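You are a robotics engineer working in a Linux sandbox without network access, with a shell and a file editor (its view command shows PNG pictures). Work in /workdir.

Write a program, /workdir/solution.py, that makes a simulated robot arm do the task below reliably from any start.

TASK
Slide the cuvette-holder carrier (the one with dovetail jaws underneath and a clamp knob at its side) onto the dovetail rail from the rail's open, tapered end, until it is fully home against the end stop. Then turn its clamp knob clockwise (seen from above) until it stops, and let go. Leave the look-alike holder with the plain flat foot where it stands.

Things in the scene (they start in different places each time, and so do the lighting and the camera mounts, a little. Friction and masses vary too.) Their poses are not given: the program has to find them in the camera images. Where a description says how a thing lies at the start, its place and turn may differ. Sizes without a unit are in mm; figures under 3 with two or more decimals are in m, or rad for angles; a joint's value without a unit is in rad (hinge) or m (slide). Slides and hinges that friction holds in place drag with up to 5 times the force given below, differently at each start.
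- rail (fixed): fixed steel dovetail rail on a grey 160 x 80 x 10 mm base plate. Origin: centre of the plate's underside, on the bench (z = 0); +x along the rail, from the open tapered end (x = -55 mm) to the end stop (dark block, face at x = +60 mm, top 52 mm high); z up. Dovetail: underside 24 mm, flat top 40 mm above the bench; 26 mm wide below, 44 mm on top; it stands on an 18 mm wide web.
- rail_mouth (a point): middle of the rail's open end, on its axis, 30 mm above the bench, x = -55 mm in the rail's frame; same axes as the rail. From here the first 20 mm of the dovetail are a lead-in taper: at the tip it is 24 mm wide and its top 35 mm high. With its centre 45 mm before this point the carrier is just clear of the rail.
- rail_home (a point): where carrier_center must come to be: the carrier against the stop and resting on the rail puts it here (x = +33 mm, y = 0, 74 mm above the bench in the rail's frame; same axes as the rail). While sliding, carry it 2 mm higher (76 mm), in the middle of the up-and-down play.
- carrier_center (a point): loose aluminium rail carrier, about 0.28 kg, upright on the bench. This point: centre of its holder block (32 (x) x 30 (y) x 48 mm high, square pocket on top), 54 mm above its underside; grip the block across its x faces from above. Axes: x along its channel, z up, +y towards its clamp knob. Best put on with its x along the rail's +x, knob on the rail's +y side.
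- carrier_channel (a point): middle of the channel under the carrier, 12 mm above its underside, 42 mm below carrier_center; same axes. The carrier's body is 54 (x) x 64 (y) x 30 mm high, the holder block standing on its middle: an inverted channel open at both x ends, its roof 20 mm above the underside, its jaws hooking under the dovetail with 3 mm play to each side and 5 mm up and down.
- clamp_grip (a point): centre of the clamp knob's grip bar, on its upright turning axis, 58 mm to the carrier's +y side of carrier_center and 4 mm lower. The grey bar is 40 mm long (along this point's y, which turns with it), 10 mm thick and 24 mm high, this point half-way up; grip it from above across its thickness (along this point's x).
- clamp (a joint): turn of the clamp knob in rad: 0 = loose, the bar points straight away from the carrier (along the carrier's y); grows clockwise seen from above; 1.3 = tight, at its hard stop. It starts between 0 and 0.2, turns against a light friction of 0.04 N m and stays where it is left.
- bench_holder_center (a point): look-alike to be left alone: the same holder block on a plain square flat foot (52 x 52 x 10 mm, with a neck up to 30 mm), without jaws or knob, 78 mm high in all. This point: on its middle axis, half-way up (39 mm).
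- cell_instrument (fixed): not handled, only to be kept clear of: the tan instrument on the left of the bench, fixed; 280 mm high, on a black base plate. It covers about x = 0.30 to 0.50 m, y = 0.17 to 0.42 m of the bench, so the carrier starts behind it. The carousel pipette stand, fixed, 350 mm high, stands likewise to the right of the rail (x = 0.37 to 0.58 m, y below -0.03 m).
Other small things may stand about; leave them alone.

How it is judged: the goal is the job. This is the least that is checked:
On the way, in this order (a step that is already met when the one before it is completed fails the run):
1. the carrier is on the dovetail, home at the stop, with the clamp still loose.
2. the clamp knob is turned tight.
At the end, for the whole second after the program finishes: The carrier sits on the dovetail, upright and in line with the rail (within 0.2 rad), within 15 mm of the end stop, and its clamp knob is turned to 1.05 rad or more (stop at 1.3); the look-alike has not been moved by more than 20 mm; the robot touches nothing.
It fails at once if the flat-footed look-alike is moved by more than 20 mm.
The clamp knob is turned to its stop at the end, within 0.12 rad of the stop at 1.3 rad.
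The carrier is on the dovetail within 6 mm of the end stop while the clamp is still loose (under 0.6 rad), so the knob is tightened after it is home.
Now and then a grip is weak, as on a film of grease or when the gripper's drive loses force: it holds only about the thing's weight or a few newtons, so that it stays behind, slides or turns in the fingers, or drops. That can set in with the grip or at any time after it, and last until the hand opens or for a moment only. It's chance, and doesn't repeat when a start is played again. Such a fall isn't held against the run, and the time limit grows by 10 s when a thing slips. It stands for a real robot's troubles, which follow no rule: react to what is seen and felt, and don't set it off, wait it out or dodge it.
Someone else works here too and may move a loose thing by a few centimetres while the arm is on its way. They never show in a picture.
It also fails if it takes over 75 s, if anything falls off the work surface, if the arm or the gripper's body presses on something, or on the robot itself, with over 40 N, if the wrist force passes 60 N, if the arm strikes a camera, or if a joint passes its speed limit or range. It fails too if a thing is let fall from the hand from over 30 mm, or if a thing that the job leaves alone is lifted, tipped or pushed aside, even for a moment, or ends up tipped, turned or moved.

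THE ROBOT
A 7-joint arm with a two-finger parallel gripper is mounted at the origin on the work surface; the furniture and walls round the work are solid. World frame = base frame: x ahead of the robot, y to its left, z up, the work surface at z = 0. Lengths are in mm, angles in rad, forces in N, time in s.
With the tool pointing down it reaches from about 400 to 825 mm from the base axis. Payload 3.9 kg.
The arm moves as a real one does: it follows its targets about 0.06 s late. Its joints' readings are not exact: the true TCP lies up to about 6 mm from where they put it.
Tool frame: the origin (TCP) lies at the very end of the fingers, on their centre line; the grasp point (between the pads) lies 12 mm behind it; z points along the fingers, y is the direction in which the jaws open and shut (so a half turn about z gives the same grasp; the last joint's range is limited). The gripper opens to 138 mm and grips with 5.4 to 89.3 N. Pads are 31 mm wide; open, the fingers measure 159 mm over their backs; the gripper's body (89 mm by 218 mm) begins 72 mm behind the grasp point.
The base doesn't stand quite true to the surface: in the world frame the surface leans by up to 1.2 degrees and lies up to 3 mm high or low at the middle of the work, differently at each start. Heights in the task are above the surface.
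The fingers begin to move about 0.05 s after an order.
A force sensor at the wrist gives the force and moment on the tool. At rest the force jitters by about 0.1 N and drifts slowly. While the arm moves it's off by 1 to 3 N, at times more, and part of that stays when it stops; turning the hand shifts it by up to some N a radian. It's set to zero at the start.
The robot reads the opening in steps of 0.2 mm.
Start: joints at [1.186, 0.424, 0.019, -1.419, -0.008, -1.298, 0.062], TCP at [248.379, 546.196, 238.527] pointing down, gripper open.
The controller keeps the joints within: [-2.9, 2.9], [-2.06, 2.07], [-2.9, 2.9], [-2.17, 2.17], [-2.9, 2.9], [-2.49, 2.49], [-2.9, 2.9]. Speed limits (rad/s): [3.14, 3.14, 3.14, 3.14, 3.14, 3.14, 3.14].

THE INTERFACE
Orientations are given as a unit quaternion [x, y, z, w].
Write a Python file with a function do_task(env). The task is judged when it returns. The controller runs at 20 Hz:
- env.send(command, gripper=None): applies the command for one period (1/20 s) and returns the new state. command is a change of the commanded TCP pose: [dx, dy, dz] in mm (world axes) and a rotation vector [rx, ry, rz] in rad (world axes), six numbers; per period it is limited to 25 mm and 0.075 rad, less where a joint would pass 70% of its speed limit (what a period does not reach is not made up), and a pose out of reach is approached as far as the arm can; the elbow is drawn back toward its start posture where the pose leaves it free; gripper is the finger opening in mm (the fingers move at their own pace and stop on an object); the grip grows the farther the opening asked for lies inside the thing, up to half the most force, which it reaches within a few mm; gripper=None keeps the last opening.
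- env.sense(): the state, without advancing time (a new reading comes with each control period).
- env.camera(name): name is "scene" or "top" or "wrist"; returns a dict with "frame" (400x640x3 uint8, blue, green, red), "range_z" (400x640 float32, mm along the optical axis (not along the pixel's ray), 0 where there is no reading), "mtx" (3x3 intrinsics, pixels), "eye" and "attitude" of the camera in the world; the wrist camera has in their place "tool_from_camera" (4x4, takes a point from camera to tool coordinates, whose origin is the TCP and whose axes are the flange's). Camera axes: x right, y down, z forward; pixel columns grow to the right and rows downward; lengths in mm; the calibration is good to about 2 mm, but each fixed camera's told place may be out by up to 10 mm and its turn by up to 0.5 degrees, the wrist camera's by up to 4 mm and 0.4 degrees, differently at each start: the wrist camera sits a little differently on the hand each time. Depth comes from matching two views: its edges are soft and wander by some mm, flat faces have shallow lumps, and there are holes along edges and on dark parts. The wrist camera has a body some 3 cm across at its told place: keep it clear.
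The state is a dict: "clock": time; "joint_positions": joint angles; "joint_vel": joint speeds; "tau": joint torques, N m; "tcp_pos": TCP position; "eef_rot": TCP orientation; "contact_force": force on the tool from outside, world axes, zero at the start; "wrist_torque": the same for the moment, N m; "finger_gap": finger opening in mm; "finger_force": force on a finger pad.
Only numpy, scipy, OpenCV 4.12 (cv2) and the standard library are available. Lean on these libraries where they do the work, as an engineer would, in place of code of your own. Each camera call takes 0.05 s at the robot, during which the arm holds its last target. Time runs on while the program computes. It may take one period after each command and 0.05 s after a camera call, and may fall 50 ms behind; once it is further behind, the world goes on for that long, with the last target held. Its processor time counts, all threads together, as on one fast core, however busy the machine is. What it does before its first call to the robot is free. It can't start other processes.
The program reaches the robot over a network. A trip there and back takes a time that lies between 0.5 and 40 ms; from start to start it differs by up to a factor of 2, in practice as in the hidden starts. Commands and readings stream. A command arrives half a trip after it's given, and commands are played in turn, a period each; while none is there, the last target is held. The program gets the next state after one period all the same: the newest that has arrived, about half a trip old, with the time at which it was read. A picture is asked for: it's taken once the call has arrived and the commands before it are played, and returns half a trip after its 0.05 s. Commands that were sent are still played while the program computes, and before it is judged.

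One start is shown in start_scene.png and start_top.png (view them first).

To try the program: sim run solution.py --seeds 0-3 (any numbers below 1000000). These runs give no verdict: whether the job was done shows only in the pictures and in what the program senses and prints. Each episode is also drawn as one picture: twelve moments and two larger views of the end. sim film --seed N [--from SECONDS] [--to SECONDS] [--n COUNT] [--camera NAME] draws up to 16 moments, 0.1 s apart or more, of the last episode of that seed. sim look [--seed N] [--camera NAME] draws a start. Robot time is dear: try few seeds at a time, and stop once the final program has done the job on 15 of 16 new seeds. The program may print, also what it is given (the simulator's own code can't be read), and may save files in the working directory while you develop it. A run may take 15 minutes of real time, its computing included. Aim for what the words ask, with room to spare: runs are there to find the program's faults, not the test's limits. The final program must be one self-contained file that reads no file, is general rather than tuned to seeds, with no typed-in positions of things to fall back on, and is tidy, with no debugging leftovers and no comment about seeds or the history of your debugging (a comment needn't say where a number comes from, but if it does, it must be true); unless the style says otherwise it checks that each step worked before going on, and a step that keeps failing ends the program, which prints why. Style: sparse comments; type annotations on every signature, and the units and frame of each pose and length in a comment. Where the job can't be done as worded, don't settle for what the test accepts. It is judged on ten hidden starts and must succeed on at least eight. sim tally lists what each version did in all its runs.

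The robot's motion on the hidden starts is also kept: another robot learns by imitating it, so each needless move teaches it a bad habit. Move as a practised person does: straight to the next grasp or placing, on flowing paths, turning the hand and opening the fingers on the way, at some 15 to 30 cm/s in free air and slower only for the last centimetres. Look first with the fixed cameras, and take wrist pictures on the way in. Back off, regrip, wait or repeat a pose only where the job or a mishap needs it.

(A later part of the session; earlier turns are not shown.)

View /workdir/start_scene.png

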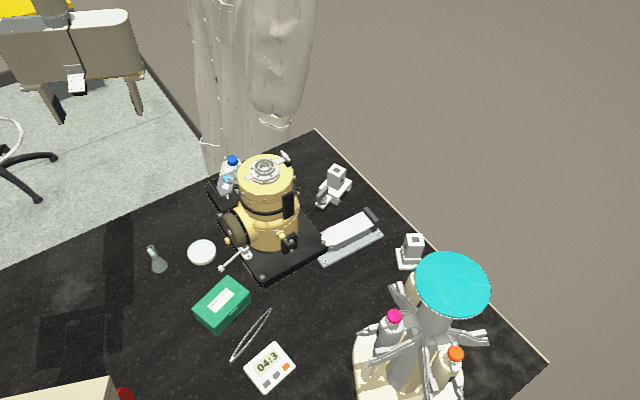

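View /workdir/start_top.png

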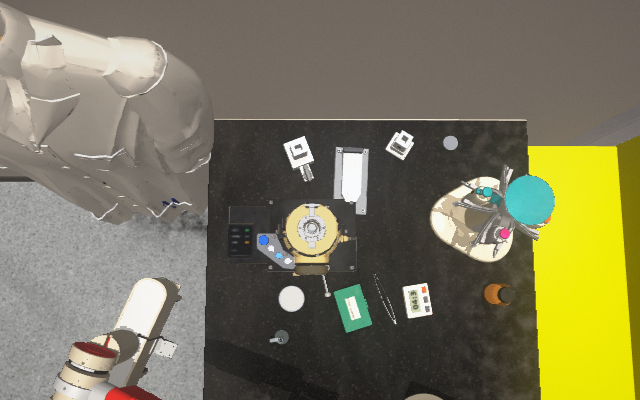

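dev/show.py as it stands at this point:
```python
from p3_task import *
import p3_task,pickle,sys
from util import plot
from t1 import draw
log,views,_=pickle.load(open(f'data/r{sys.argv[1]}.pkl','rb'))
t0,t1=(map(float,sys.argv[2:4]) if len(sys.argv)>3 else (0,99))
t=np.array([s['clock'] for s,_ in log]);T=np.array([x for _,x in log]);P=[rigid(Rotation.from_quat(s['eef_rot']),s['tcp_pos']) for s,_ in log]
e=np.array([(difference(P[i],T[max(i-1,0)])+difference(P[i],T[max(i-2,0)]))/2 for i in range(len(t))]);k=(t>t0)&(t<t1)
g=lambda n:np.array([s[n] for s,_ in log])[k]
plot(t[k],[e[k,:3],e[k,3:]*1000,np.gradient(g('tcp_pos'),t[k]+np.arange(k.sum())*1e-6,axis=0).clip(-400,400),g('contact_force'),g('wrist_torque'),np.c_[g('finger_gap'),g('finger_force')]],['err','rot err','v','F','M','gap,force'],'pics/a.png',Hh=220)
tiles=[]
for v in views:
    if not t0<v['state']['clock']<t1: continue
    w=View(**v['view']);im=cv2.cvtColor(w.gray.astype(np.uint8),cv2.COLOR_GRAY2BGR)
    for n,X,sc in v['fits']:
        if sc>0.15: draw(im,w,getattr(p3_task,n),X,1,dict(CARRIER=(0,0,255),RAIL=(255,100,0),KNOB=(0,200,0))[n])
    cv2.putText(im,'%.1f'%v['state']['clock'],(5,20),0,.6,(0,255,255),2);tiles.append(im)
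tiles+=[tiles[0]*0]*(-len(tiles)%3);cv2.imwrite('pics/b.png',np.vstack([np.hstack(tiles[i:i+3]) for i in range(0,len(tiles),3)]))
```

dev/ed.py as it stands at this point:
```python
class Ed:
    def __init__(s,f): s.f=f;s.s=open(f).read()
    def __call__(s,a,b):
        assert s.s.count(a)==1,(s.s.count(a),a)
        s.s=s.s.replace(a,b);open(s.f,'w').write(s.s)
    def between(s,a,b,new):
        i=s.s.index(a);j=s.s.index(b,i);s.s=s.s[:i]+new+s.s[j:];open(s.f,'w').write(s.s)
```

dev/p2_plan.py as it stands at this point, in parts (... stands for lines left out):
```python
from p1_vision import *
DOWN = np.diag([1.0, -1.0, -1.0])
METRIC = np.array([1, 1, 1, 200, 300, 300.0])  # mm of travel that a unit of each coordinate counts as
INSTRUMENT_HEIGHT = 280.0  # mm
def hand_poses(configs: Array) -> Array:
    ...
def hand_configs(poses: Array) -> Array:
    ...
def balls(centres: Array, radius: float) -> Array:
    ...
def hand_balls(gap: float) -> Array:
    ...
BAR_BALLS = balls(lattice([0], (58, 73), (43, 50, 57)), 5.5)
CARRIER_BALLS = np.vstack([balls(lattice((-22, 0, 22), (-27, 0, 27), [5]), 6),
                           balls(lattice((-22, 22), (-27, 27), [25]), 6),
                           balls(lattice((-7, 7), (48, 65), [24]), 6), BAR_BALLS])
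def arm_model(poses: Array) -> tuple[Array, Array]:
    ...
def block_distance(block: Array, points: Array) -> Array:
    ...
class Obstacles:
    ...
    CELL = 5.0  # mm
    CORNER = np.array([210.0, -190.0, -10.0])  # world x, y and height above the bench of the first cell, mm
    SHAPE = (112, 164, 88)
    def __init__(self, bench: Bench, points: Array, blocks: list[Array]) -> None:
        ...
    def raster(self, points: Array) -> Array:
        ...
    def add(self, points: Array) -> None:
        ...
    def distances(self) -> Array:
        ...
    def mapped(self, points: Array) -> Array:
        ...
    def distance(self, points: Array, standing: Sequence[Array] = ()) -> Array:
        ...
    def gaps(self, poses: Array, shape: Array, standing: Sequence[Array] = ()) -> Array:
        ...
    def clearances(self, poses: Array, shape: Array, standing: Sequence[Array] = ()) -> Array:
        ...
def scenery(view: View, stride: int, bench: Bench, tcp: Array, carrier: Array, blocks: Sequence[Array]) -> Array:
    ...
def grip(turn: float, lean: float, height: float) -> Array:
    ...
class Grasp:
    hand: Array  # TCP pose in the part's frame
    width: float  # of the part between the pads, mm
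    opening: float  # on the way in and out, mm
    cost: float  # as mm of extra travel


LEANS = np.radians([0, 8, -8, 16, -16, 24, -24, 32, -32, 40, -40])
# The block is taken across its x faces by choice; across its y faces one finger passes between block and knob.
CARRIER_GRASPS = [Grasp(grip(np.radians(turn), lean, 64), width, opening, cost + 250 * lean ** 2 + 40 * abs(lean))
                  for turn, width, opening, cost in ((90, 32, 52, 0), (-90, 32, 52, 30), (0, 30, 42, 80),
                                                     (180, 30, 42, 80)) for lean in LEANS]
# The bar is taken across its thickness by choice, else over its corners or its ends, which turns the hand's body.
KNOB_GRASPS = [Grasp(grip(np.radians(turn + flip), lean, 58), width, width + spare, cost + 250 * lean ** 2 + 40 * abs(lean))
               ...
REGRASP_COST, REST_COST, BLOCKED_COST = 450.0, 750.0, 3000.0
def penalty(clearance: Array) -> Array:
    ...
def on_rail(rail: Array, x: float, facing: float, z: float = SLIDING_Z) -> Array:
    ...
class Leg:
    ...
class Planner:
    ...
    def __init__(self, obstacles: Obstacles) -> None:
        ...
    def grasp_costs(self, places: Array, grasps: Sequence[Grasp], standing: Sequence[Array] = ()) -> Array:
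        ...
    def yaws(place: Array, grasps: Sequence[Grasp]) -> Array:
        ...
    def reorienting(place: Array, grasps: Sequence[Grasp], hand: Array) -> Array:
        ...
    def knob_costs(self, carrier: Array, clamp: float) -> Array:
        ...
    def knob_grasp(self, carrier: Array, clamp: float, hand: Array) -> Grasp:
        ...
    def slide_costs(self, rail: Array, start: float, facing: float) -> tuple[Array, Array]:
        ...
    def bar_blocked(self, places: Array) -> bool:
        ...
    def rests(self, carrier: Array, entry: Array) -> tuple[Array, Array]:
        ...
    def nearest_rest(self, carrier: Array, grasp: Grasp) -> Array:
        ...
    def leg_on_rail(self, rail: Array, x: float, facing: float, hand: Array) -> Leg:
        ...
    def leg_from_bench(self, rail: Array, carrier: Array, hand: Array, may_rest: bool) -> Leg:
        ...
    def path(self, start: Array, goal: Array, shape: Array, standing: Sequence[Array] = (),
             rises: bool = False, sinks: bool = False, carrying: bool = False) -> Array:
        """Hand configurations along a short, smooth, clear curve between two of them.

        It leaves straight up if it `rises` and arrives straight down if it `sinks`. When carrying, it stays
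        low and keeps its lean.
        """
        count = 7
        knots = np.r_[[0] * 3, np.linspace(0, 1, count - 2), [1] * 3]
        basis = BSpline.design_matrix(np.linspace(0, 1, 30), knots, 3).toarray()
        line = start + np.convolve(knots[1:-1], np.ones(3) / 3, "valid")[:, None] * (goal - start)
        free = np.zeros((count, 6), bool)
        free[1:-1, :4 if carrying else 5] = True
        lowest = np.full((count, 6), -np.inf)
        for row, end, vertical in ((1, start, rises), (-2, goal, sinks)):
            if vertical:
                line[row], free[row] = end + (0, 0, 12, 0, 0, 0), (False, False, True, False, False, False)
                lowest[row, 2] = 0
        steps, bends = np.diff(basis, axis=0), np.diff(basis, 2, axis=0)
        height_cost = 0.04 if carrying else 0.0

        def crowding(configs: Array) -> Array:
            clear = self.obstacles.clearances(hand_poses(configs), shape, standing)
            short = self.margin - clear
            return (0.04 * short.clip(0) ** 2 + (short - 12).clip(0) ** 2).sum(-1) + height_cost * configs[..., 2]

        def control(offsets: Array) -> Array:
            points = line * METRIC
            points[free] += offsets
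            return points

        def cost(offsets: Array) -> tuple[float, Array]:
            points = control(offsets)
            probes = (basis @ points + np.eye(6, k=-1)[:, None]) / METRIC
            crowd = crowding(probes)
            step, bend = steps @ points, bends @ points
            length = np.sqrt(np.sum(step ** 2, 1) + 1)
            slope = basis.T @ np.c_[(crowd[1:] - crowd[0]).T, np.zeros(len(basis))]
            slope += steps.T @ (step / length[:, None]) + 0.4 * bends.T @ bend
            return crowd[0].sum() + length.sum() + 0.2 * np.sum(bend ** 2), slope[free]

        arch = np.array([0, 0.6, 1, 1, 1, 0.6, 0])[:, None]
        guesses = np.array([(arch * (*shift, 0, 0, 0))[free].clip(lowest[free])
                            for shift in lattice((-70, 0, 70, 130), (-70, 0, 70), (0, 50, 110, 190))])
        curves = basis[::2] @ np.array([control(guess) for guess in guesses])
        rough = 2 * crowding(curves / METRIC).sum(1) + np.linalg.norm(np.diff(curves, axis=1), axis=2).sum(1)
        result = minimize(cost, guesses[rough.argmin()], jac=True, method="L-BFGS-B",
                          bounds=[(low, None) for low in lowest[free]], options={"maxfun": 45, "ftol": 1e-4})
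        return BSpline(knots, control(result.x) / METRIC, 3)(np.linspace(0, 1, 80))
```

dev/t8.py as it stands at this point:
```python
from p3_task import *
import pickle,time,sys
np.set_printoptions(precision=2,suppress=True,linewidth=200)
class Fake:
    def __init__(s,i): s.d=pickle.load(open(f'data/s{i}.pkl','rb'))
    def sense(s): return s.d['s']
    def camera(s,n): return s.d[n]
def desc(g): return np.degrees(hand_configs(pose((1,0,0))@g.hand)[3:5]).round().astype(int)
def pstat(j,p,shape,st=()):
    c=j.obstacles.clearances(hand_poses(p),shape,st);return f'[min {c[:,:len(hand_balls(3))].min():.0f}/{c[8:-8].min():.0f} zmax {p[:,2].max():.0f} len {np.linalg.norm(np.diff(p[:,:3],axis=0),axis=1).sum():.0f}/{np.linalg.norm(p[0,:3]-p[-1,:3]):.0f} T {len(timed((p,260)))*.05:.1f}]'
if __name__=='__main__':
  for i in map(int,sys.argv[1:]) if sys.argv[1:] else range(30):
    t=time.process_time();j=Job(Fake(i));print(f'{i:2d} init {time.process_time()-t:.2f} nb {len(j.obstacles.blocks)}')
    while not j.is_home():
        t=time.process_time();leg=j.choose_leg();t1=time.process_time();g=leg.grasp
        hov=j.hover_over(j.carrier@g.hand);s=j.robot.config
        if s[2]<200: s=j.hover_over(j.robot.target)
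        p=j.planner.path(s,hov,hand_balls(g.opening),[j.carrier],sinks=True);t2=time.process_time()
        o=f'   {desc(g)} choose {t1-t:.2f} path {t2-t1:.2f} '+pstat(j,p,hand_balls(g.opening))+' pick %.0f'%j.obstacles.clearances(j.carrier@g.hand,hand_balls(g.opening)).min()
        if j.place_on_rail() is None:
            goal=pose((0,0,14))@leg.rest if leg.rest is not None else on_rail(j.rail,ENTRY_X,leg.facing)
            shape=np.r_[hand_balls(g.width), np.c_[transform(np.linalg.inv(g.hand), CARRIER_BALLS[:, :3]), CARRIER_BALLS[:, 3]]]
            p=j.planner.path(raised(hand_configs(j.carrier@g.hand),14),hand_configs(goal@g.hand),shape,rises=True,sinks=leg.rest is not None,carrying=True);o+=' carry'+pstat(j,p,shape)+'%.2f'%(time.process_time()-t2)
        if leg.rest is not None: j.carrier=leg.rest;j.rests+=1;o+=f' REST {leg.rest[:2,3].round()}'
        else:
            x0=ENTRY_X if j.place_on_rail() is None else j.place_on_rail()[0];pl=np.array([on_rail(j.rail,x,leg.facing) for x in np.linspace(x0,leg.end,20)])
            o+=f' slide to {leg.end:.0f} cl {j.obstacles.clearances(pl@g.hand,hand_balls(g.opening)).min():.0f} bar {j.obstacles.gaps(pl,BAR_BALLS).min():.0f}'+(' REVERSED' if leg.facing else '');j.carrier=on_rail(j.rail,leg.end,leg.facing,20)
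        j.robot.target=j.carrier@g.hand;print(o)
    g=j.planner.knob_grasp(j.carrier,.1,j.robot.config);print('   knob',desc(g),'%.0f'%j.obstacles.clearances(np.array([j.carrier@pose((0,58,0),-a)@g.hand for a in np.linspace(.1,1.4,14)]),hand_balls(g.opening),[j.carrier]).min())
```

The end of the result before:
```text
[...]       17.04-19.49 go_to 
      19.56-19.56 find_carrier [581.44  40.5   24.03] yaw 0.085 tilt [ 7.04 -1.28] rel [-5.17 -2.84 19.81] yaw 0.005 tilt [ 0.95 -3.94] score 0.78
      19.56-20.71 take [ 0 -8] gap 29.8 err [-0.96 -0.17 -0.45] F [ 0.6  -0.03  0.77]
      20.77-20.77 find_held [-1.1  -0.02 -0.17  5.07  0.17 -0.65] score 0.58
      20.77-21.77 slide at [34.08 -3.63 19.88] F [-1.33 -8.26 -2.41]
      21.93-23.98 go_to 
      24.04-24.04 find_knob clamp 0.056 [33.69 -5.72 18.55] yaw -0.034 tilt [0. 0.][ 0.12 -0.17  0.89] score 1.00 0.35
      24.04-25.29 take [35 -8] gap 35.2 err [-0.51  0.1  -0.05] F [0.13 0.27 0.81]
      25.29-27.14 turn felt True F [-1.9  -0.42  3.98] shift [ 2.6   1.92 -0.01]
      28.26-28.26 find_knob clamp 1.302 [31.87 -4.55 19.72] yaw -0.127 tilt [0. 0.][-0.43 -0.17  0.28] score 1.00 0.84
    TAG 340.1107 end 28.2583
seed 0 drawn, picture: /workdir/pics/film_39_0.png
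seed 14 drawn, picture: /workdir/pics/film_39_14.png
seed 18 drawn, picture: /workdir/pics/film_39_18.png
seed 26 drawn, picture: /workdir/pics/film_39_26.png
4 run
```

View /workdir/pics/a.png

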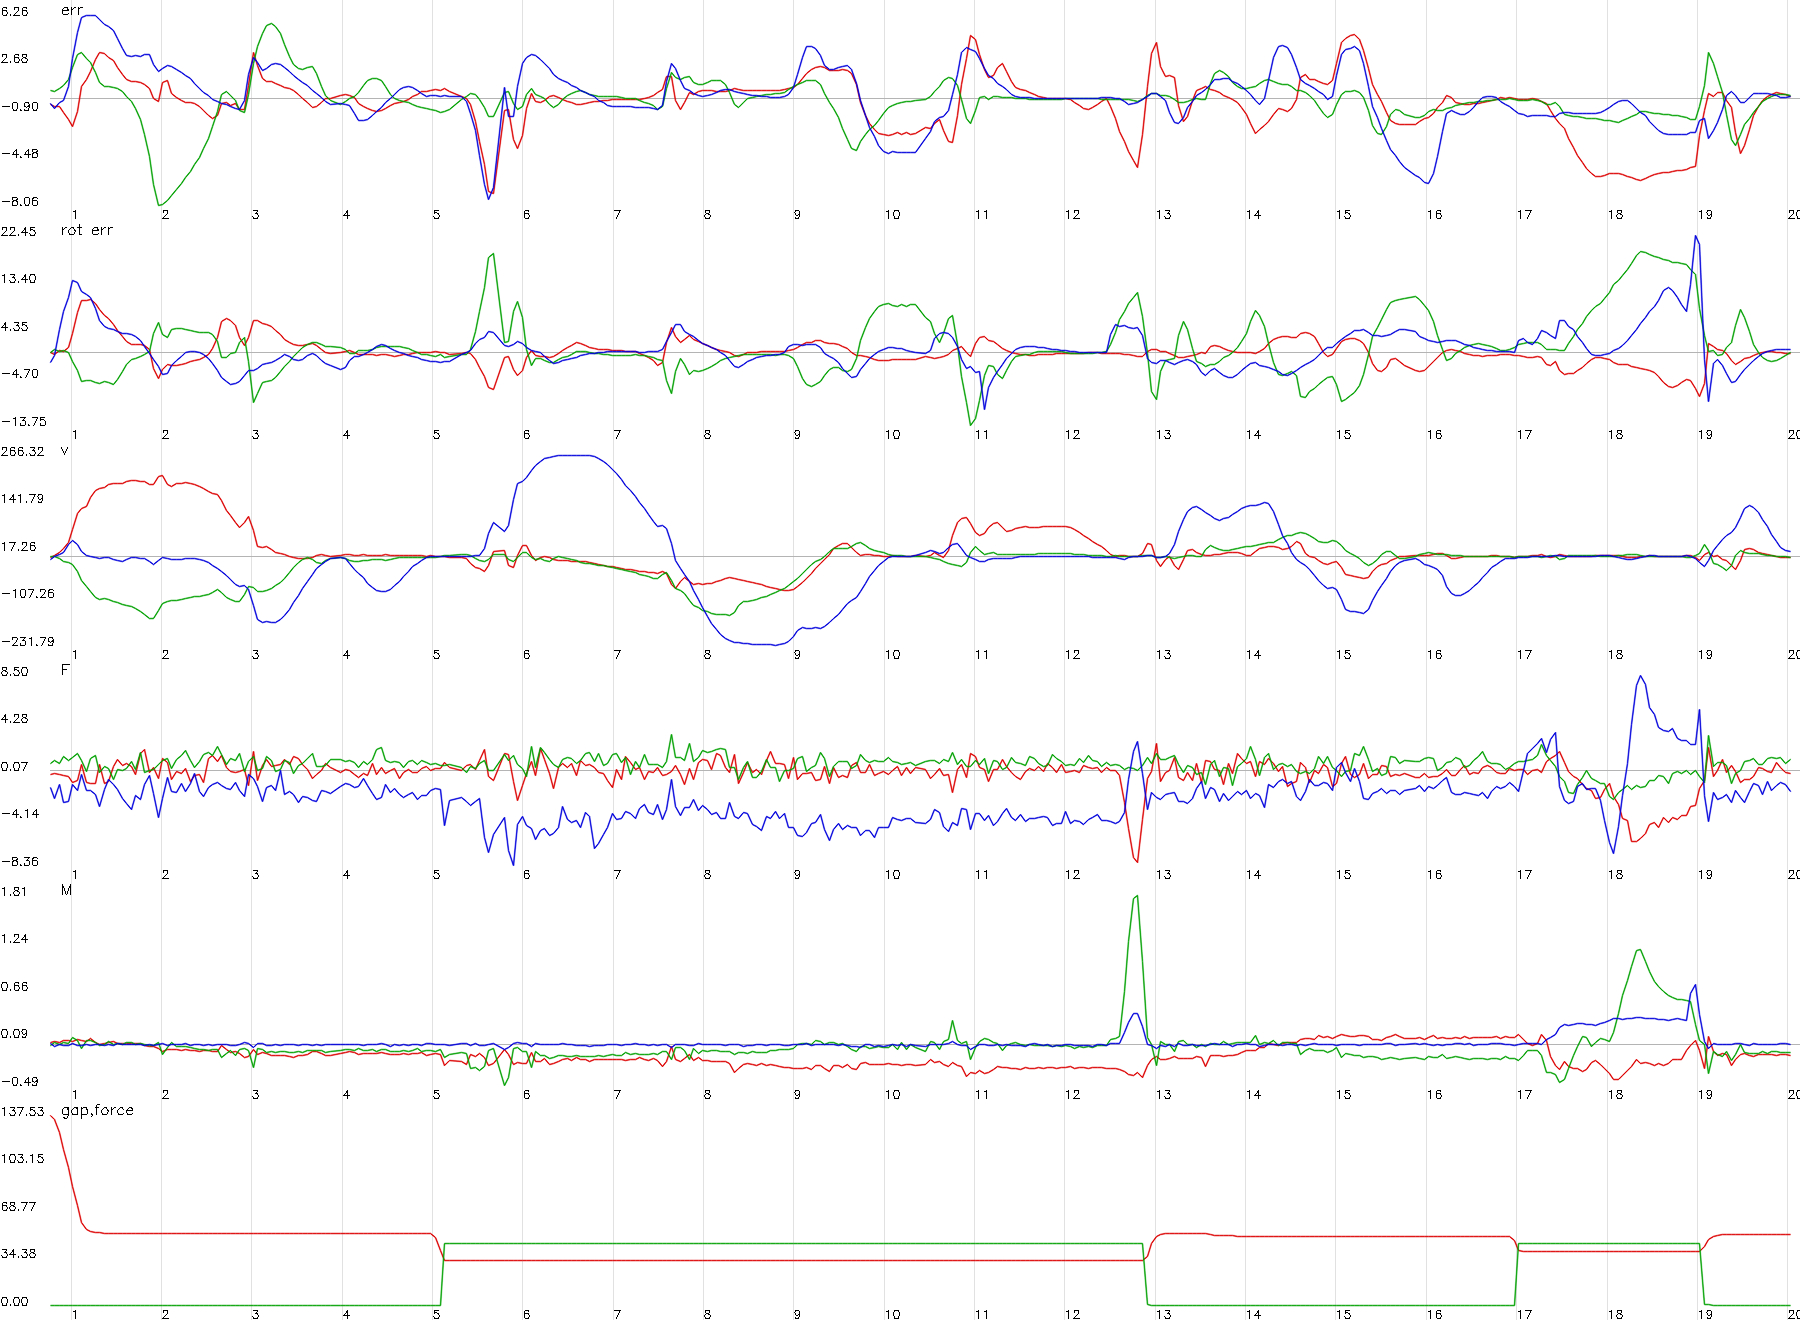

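```bash
cd /workdir; export OMP_NUM_THREADS=1 OPENBLAS_NUM_THREADS=1; python dev/show.py 26 10 22; cd dev; python - <<'E'
from ed import Ed
r=Ed('p2_plan.py')
r("LEANS = np.radians([0, 8, -8, 16, -16, 24, -24, 32, -32, 40, -40])","LEANS = np.radians(sorted(range(-40, 41, 4), key=abs))")
r("LEANS[:9]","LEANS[:17]")
r.between("        arch = np.array(","        return BSpline(knots","""        # Start from the best of some simple arches at each of several heights.
        arch = np.array([0, 0.6, 1, 1, 1, 0.6, 0])[:, None]
        timing = 0.3 * METRIC[3] * (goal[3] - start[3])
        results = []
        for lift in (0, 70, 170):
            guesses = np.array([(arch * (x, y, lift, turn, 0, 0))[free].clip(lowest[free])
                                for x, y, turn in product((-60, 0, 60, 120), (-70, 0, 70), (-timing, 0, timing))])
            curves = basis[::2] @ np.array([control(guess) for guess in guesses])
            rough = 2 * crowding(curves / METRIC).sum(1) + np.linalg.norm(np.diff(curves, axis=1), axis=2).sum(1)
            results.append(minimize(cost, guesses[rough.argmin()], jac=True, method="L-BFGS-B",
                                    bounds=[(low, None) for low in lowest[free]], options={"maxfun": 60, "ftol": 3e-4}))
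        result = min(results, key=lambda result: result.fun)
        self.dbg=[(round(x.fun),x.nfev) for x in results]
""")
r=Ed('t8.py');r("T {len(timed((p,260)))*.05:.1f}]'","T {len(timed((p,260)))*.05:.1f} {j.planner.dbg}]'")
E
cd ..; python dev/t8.py
```

View /workdir/pics/b.png

```text
 0 init 0.50 nb 0
   [ 0 -4] choose 0.02 path 0.16 [min 20/20 zmax 238 len 484/469 T 3.0 [(593, 22), (591, 27), (593, 26)]] pick 31 carry[min 16/17 zmax 118 len 249/201 T 2.1 [(550, 44), (550, 51), (552, 23)]]0.26 slide to 33 cl 6 bar 22
   knob [ 35 -20] 6
 1 init 0.39 nb 1
   [90 12] choose 0.23 path 0.13 [min 12/15 zmax 232 len 468/444 T 2.9 [(576, 15), (577, 16), (576, 22)]] pick 12 carry[min 12/13 zmax 86 len 72/34 T 1.7 [(472, 57), (471, 62), (472, 27)]]0.32 REST [581. 251.]
   [ 90 -12] choose 0.02 path 0.08 [min 13/19 zmax 112 len 27/5 T 1.4 [(165, 9), (165, 12), (165, 15)]] pick 13 carry[min 12/18 zmax 126 len 286/150 T 2.6 [(2741, 23), (2736, 20), (2736, 28)]]0.19 slide to -14 cl 12 bar -1
   [ 0 -4] choose 0.02 path 0.10 [min 20/20 zmax 129 len 35/4 T 2.0 [(331, 13), (330, 14), (330, 21)]] pick 28 slide to 33 cl 17 bar 42
   knob [20  0] 9
 2 init 0.46 nb 1
   [90  0] choose 0.03 path 0.21 [min 14/18 zmax 232 len 471/459 T 3.2 [(686, 35), (686, 29), (685, 37)]] pick 14 carry[min 14/15 zmax 149 len 423/313 T 3.2 [(1047, 25), (1064, 25), (1029, 43)]]0.23 slide to 33 cl 23 bar 17
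   knob [90  0] 17
 3 init 0.49 nb 1
   [90  8] choose 0.05 path 0.12 [min 14/19 zmax 238 len 285/280 T 2.1 [(354, 13), (354, 21), (355, 14)]] pick 9 carry[min 8/15 zmax 156 len 572/292 T 3.9 [(3007, 34), (3076, 21), (3100, 21)]]0.22 slide to 33 cl 8 bar 37 REVERSED
   knob [-180    0] 9
 4 init 0.41 nb 1
   [ 0 16] choose 0.22 path 0.12 [min -1/17 zmax 238 len 498/379 T 3.3 [(1704, 18), (1702, 20), (1700, 23)]] pick -3 carry[min -2/6 zmax 252 len 450/87 T 4.0 [(5306, 49), (5435, 30), (5242, 22)]]0.24 REST [588. 322.]
   [  0 -20] choose 0.04 path 0.34 [min 4/9 zmax 124 len 133/7 T 2.3 [(868, 68), (870, 74), (873, 44)]] pick 7 carry[min -6/9 zmax 156 len 422/187 T 4.6 [(17937, 47), (17358, 17), (17461, 12)]]0.25 slide to -4 cl -6 bar 24 REVERSED
   [-90 -16] choose 0.02 path 0.09 [min 16/19 zmax 133 len 33/5 T 2.1 [(693, 10), (693, 14), (693, 16)]] pick 16 slide to 33 cl 14 bar 36 REVERSED
   knob [-90  -8] 20
 5 init 0.36 nb 1
   [-180    0] choose 0.16 path 0.15 [min 17/17 zmax 238 len 485/460 T 2.8 [(550, 14), (550, 32), (554, 26)]] pick 17 carry[min 17/17 zmax 85 len 64/23 T 1.6 [(392, 14), (391, 18), (391, 27)]]0.15 REST [581. 238.]
   [90  4] choose 0.02 path 0.07 [min 16/21 zmax 110 len 23/1 T 2.0 [(336, 2), (335, 9), (334, 14)]] pick 16 carry[min 16/18 zmax 115 len 278/209 T 3.1 [(902, 40), (903, 19), (895, 39)]]0.27 slide to 33 cl 14 bar 34
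   knob [90 -4] 11
 6 init 0.32 nb 1
   [ 0 12] choose 0.17 path 0.15 [min 6/15 zmax 238 len 458/418 T 3.0 [(655, 17), (655, 17), (655, 30)]] pick 2 carry[min -2/11 zmax 150 len 410/256 T 3.2 [(1709, 30), (1707, 17), (1685, 29)]]0.20 REST [399.  54.]
   [ 90 -16] choose 0.02 path 0.11 [min 21/21 zmax 124 len 23/4 T 2.1 [(359, 17), (359, 14), (358, 15)]] pick 13 carry[min 28/18 zmax 100 len 126/93 T 1.8 [(1425, 16), (1429, 19), (1428, 31)]]0.17 slide to 33 cl 25 bar -0
   knob [90  0] 7
 7 init 0.44 nb 1
   [-180   -4] choose 0.16 path 0.10 [min 19/19 zmax 238 len 352/340 T 2.2 [(376, 8), (376, 14), (376, 24)]] pick 15 carry[min 16/12 zmax 97 len 97/63 T 1.8 [(507, 33), (508, 37), (509, 23)]]0.23 REST [571. 366.]
   [90 -4] choose 0.05 path 0.16 [min 15/15 zmax 224 len 257/1 T 2.6 [(469, 21), (466, 27), (454, 27)]] pick 19 carry[min 13/13 zmax 233 len 539/301 T 3.1 [(1836, 48), (1729, 37), (1724, 23)]]0.30 slide to 33 cl 12 bar 40 REVERSED
   knob [-90  16] 16
 8 init 0.37 nb 1
   [90 12] choose 0.03 path 0.17 [min 6/16 zmax 242 len 596/539 T 3.3 [(755, 41), (756, 16), (758, 19)]] pick 6 carry[min 6/12 zmax 125 len 336/271 T 2.6 [(751, 42), (769, 16), (780, 31)]]0.25 slide to 33 cl 14 bar 35
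   knob [90  0] 19
 9 init 0.36 nb 1
   [-180    8] choose 0.20 path 0.16 [min 15/16 zmax 232 len 426/410 T 2.5 [(475, 27), (475, 23), (475, 20)]] pick 15 carry[min 15/16 zmax 81 len 95/68 T 1.6 [(366, 22), (367, 20), (367, 23)]]0.16 REST [587. 252.]
   [-90 -12] choose 0.04 path 0.20 [min 12/13 zmax 111 len 191/3 T 2.4 [(465, 13), (457, 22), (512, 63)]] pick 13 carry[min 13/14 zmax 117 len 231/175 T 2.0 [(575, 30), (577, 24), (575, 29)]]0.21 slide to 33 cl 15 bar 40 REVERSED
   knob [-90  -4] 17
10 init 0.36 nb 1
   [-180    4] choose 0.05 path 0.07 [min 11/24 zmax 232 len 302/300 T 2.0 [(406, 5), (406, 9), (406, 13)]] pick 10 carry[min 11/15 zmax 146 len 417/297 T 3.2 [(1959, 30), (1963, 24), (1959, 30)]]0.22 slide to -14 cl 15 bar 44 REVERSED
   [180 -12] choose 0.02 path 0.08 [min 18/24 zmax 129 len 18/4 T 1.1 [(97, 6), (97, 13), (97, 17)]] pick 27 slide to 33 cl 19 bar 39 REVERSED
   knob [-145  -16] 7
11 init 0.40 nb 1
   [ 0 16] choose 0.15 path 0.21 [min 14/16 zmax 232 len 578/538 T 3.3 [(695, 50), (695, 15), (698, 22)]] pick 14 carry[min 11/11 zmax 101 len 183/88 T 2.3 [(728, 45), (708, 27), (801, 34)]]0.28 REST [623. 161.]
   [-90  -4] choose 0.05 path 0.21 [min 12/21 zmax 108 len 94/5 T 2.1 [(394, 39), (396, 23), (393, 31)]] pick 23 carry[min 19/18 zmax 121 len 287/215 T 2.3 [(611, 17), (610, 30), (603, 35)]]0.22 slide to 33 cl 18 bar 40 REVERSED
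   knob [-90  24] 6
12 init 0.35 nb 1
   [ 0 -8] choose 0.03 path 0.11 [min 20/20 zmax 235 len 364/361 T 2.1 [(378, 10), (378, 14), (378, 15)]] pick 20 carry[min 6/18 zmax 157 len 405/308 T 2.7 [(1004, 45), (950, 16), (951, 35)]]0.29 slide to 33 cl 6 bar 19
   knob [ 35 -20] 6
13 init 0.44 nb 1
   [0 0] choose 0.03 path 0.11 [min 19/19 zmax 232 len 403/395 T 2.3 [(413, 11), (413, 12), (413, 16)]] pick 21 carry[min 11/15 zmax 154 len 363/261 T 2.7 [(993, 41), (995, 27), (998, 34)]]0.28 slide to 33 cl 8 bar 8
   knob [ 90 -12] 1
14 init 0.38 nb 1
   [90 -4] choose 0.02 path 0.16 [min 12/15 zmax 231 len 526/450 T 3.2 [(731, 18), (650, 17), (649, 27)]] pick 12 carry[min 12/16 zmax 124 len 304/240 T 2.3 [(736, 24), (728, 23), (725, 32)]]0.24 slide to 33 cl 20 bar 12
   knob [90  0] 8
15 init 0.37 nb 1
   [-180   12] choose 0.20 path 0.19 [min 14/18 zmax 232 len 492/456 T 3.0 [(622, 14), (623, 28), (621, 38)]] pick 14 carry[min 14/14 zmax 86 len 100/70 T 2.1 [(647, 13), (646, 31), (645, 43)]]0.24 REST [590. 179.]
   [90 -8] choose 0.02 path 0.11 [min 22/22 zmax 113 len 25/3 T 2.1 [(343, 4), (340, 18), (340, 20)]] pick 28 carry[min 16/16 zmax 127 len 265/168 T 3.0 [(1605, 30), (1649, 20), (1610, 22)]]0.23 slide to 33 cl 17 bar 2
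   knob [90  0] 8
16 init 0.43 nb 1
   [180 -24] choose 0.25 path 0.16 [min 10/18 zmax 243 len 537/444 T 3.2 [(812, 27), (663, 16), (666, 14)]] pick 10 carry[min 12/12 zmax 129 len 240/158 T 2.4 [(1068, 18), (1063, 16), (1054, 25)]]0.19 REST [470.  85.]
   [180 -12] choose 0.05 path 0.08 [min 35/38 zmax 123 len 14/4 T 1.1 [(76, 4), (76, 12), (76, 16)]] pick 46 carry[min 4/13 zmax 97 len 103/62 T 2.6 [(977, 32), (977, 52), (991, 26)]]0.28 slide to 33 cl 4 bar 38 REVERSED
   knob [-145  -16] 2
17 init 0.31 nb 1
   [0 4] choose 0.02 path 0.21 [min 16/16 zmax 239 len 592/487 T 4.0 [(895, 55), (870, 24), (921, 16)]] pick 11 carry[min 6/15 zmax 89 len 137/99 T 2.5 [(853, 26), (854, 28), (855, 24)]]0.21 slide to -14 cl 6 bar 46
   [  0 -16] choose 0.02 path 0.11 [min 8/25 zmax 134 len 24/5 T 1.2 [(130, 11), (130, 14), (130, 19)]] pick 20 slide to 33 cl 20 bar 44
   knob [ 35 -28] 4
18 init 0.46 nb 1
   [  0 -32] choose 0.21 path 0.26 [min 6/14 zmax 251 len 551/424 T 3.4 [(760, 49), (758, 35), (758, 29)]] pick 3 carry[min -2/13 zmax 287 len 677/109 T 4.9 [(11704, 24), (11760, 26), (11962, 16)]]0.20 REST [600. 166.]
   [90 -4] choose 0.02 path 0.13 [min 19/20 zmax 118 len 78/10 T 2.1 [(373, 14), (372, 19), (372, 21)]] pick 19 carry[min 19/17 zmax 126 len 260/188 T 2.2 [(1009, 20), (1007, 21), (1003, 35)]]0.24 slide to 33 cl 21 bar 2
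   knob [90  0] 5
19 init 0.33 nb 1
   [-180    0] choose 0.23 path 0.18 [min 19/19 zmax 232 len 472/458 T 3.0 [(585, 27), (585, 24), (588, 22)]] pick 26 carry[min 24/21 zmax 82 len 69/45 T 1.4 [(289, 9), (289, 75), (289, 36)]]0.31 REST [599. 306.]
   [90  4] choose 0.04 path 0.20 [min 12/12 zmax 118 len 128/2 T 2.2 [(426, 21), (428, 41), (448, 40)]] pick 18 carry[min 3/15 zmax 222 len 468/214 T 3.1 [(6222, 29), (6235, 18), (6220, 20)]]0.20 slide to 33 cl 3 bar 41 REVERSED
   knob [-180    0] 9
20 init 0.37 nb 1
   [90  8] choose 0.02 path 0.20 [min -9/43 zmax 432 len 857/454 T 4.9 [(5256, 49), (4776, 20), (4771, 17)]] pick -9 carry[min -9/8 zmax 306 len 730/137 T 5.4 [(8847, 30), (8112, 29), (8084, 24)]]0.22 slide to 33 cl 19 bar 43
   knob [20 12] 8
21 init 0.33 nb 0
   [90 20] choose 0.15 path 0.15 [min -2/13 zmax 232 len 440/379 T 2.8 [(936, 24), (938, 27), (930, 18)]] pick -2 carry[min -6/6 zmax 321 len 743/280 T 5.2 [(7430, 30), (7128, 73), (6827, 57)]]0.40 REST [402.  43.]
   [90 -8] choose 0.02 path 0.09 [min 12/25 zmax 119 len 20/7 T 1.4 [(162, 11), (162, 11), (162, 16)]] pick 5 carry[min 11/18 zmax 96 len 107/84 T 1.7 [(1106, 18), (1106, 26), (1106, 20)]]0.16 slide to 33 cl 11 bar 2
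   knob [90  0] 10
22 init 0.35 nb 0
   [-180   12] choose 0.17 path 0.17 [min -7/18 zmax 312 len 701/460 T 4.2 [(2007, 22), (2004, 19), (1988, 30)]] pick -10 carry[min -9/15 zmax 296 len 658/155 T 4.7 [(6039, 29), (6133, 34), (5826, 29)]]0.23 REST [403.  76.]
   [90 -4] choose 0.02 path 0.10 [min 13/26 zmax 111 len 23/3 T 2.1 [(346, 14), (346, 12), (346, 17)]] pick 19 carry[min 21/20 zmax 95 len 94/61 T 3.5 [(970, 38), (973, 31), (970, 39)]]0.26 slide to 33 cl 25 bar 17
   knob [90  0] 11
23 init 0.41 nb 1
   [ 0 12] choose 0.02 path 0.19 [min 5/15 zmax 230 len 353/332 T 2.4 [(584, 21), (583, 28), (583, 33)]] pick 5 carry[min 5/14 zmax 146 len 356/189 T 3.0 [(5436, 17), (5427, 16), (5428, 22)]]0.13 slide to -14 cl 6 bar 1
   [ 0 -8] choose 0.02 path 0.10 [min 6/25 zmax 143 len 25/4 T 1.2 [(152, 13), (152, 15), (152, 22)]] pick 28 slide to 33 cl 18 bar 43
   knob [ 35 -20] 6
24 init 0.34 nb 1
   [-180    4] choose 0.25 path 0.10 [min 13/15 zmax 232 len 412/399 T 2.4 [(441, 9), (441, 19), (441, 14)]] pick 13 carry[min 8/14 zmax 146 len 470/264 T 2.9 [(955, 28), (957, 15), (1007, 20)]]0.18 REST [392.  88.]
   [-90 -32] choose 0.05 path 0.13 [min 8/20 zmax 120 len 64/10 T 2.2 [(399, 22), (399, 17), (399, 17)]] pick 8 carry[min 2/17 zmax 135 len 205/86 T 2.3 [(6611, 16), (6605, 14), (6600, 23)]]0.14 slide to 33 cl 2 bar 17 REVERSED
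   knob [-90 -16] 19
25 init 0.34 nb 1
   [ 90 -16] choose 0.02 path 0.17 [min 17/17 zmax 239 len 543/472 T 3.2 [(663, 34), (663, 15), (663, 29)]] pick 14 carry[min 8/8 zmax 223 len 445/206 T 3.9 [(8778, 23), (8953, 13), (8781, 25)]]0.18 slide to 33 cl 7 bar 42
   knob [90 -8] 19
26 init 0.39 nb 1
   [ 90 -12] choose 0.02 path 0.21 [min 15/17 zmax 238 len 482/415 T 3.2 [(628, 42), (629, 19), (630, 32)]] pick 11 carry[min 9/17 zmax 154 len 377/269 T 2.9 [(1723, 28), (1732, 16), (1739, 24)]]0.19 slide to -4 cl 9 bar 41
   [ 0 -8] choose 0.02 path 0.10 [min 14/21 zmax 132 len 24/3 T 2.0 [(335, 16), (336, 14), (335, 13)]] pick 14 slide to 33 cl 14 bar 45
   knob [ 35 -12] 9
27 init 0.35 nb 1
   [-90   0] choose 0.02 path 0.15 [min 9/18 zmax 235 len 354/349 T 3.5 [(761, 21), (757, 27), (757, 15)]] pick 6 carry[min 9/16 zmax 227 len 484/237 T 3.0 [(3618, 30), (3704, 21), (3625, 19)]]0.19 slide to -14 cl 15 bar -3
   [  0 -12] choose 0.02 path 0.08 [min 27/27 zmax 137 len 19/4 T 2.0 [(334, 2), (331, 13), (331, 14)]] pick 26 slide to 33 cl 26 bar 12
   knob [ 35 -16] -1
28 init 0.43 nb 1
   [-180   -4] choose 0.09 path 0.15 [min 6/14 zmax 232 len 420/407 T 2.6 [(505, 16), (502, 20), (503, 20)]] pick 6 carry[min 6/17 zmax 94 len 151/17 T 3.0 [(889, 37), (893, 42), (887, 90)]]0.44 REST [594. 362.]
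   [-180   24] choose 0.05 path 0.13 [min 9/15 zmax 119 len 33/8 T 1.6 [(212, 15), (212, 14), (212, 23)]] pick 9 carry[min -11/15 zmax 232 len 520/220 T 3.8 [(18381, 24), (17961, 18), (17857, 15)]]0.19 slide to -14 cl -13 bar 35 REVERSED
   [-180    0] choose 0.02 path 0.11 [min 9/24 zmax 132 len 25/8 T 1.4 [(411, 14), (411, 13), (411, 14)]] pick 23 slide to 33 cl 23 bar 40 REVERSED
   knob [-90   0] 20
29 init 0.37 nb 1
   [90 12] choose 0.11 path 0.17 [min 10/17 zmax 232 len 391/369 T 2.6 [(539, 13), (540, 21), (539, 31)]] pick 4 carry[min 10/10 zmax 159 len 519/262 T 3.4 [(1548, 49), (1531, 42), (1554, 26)]]0.37 REST [391.  85.]
   [0 8] choose 0.03 path 0.13 [min 10/21 zmax 119 len 60/3 T 2.0 [(348, 14), (348, 21), (348, 18)]] pick 20 carry[min 1/14 zmax 140 len 238/148 T 2.5 [(7512, 19), (7561, 15), (7540, 14)]]0.17 slide to -14 cl 1 bar -1
   [  0 -12] choose 0.03 path 0.10 [min 12/25 zmax 137 len 21/4 T 1.2 [(122, 9), (122, 13), (122, 17)]] pick 29 slide to 33 cl 26 bar 40
   knob [ 35 -20] 6
```

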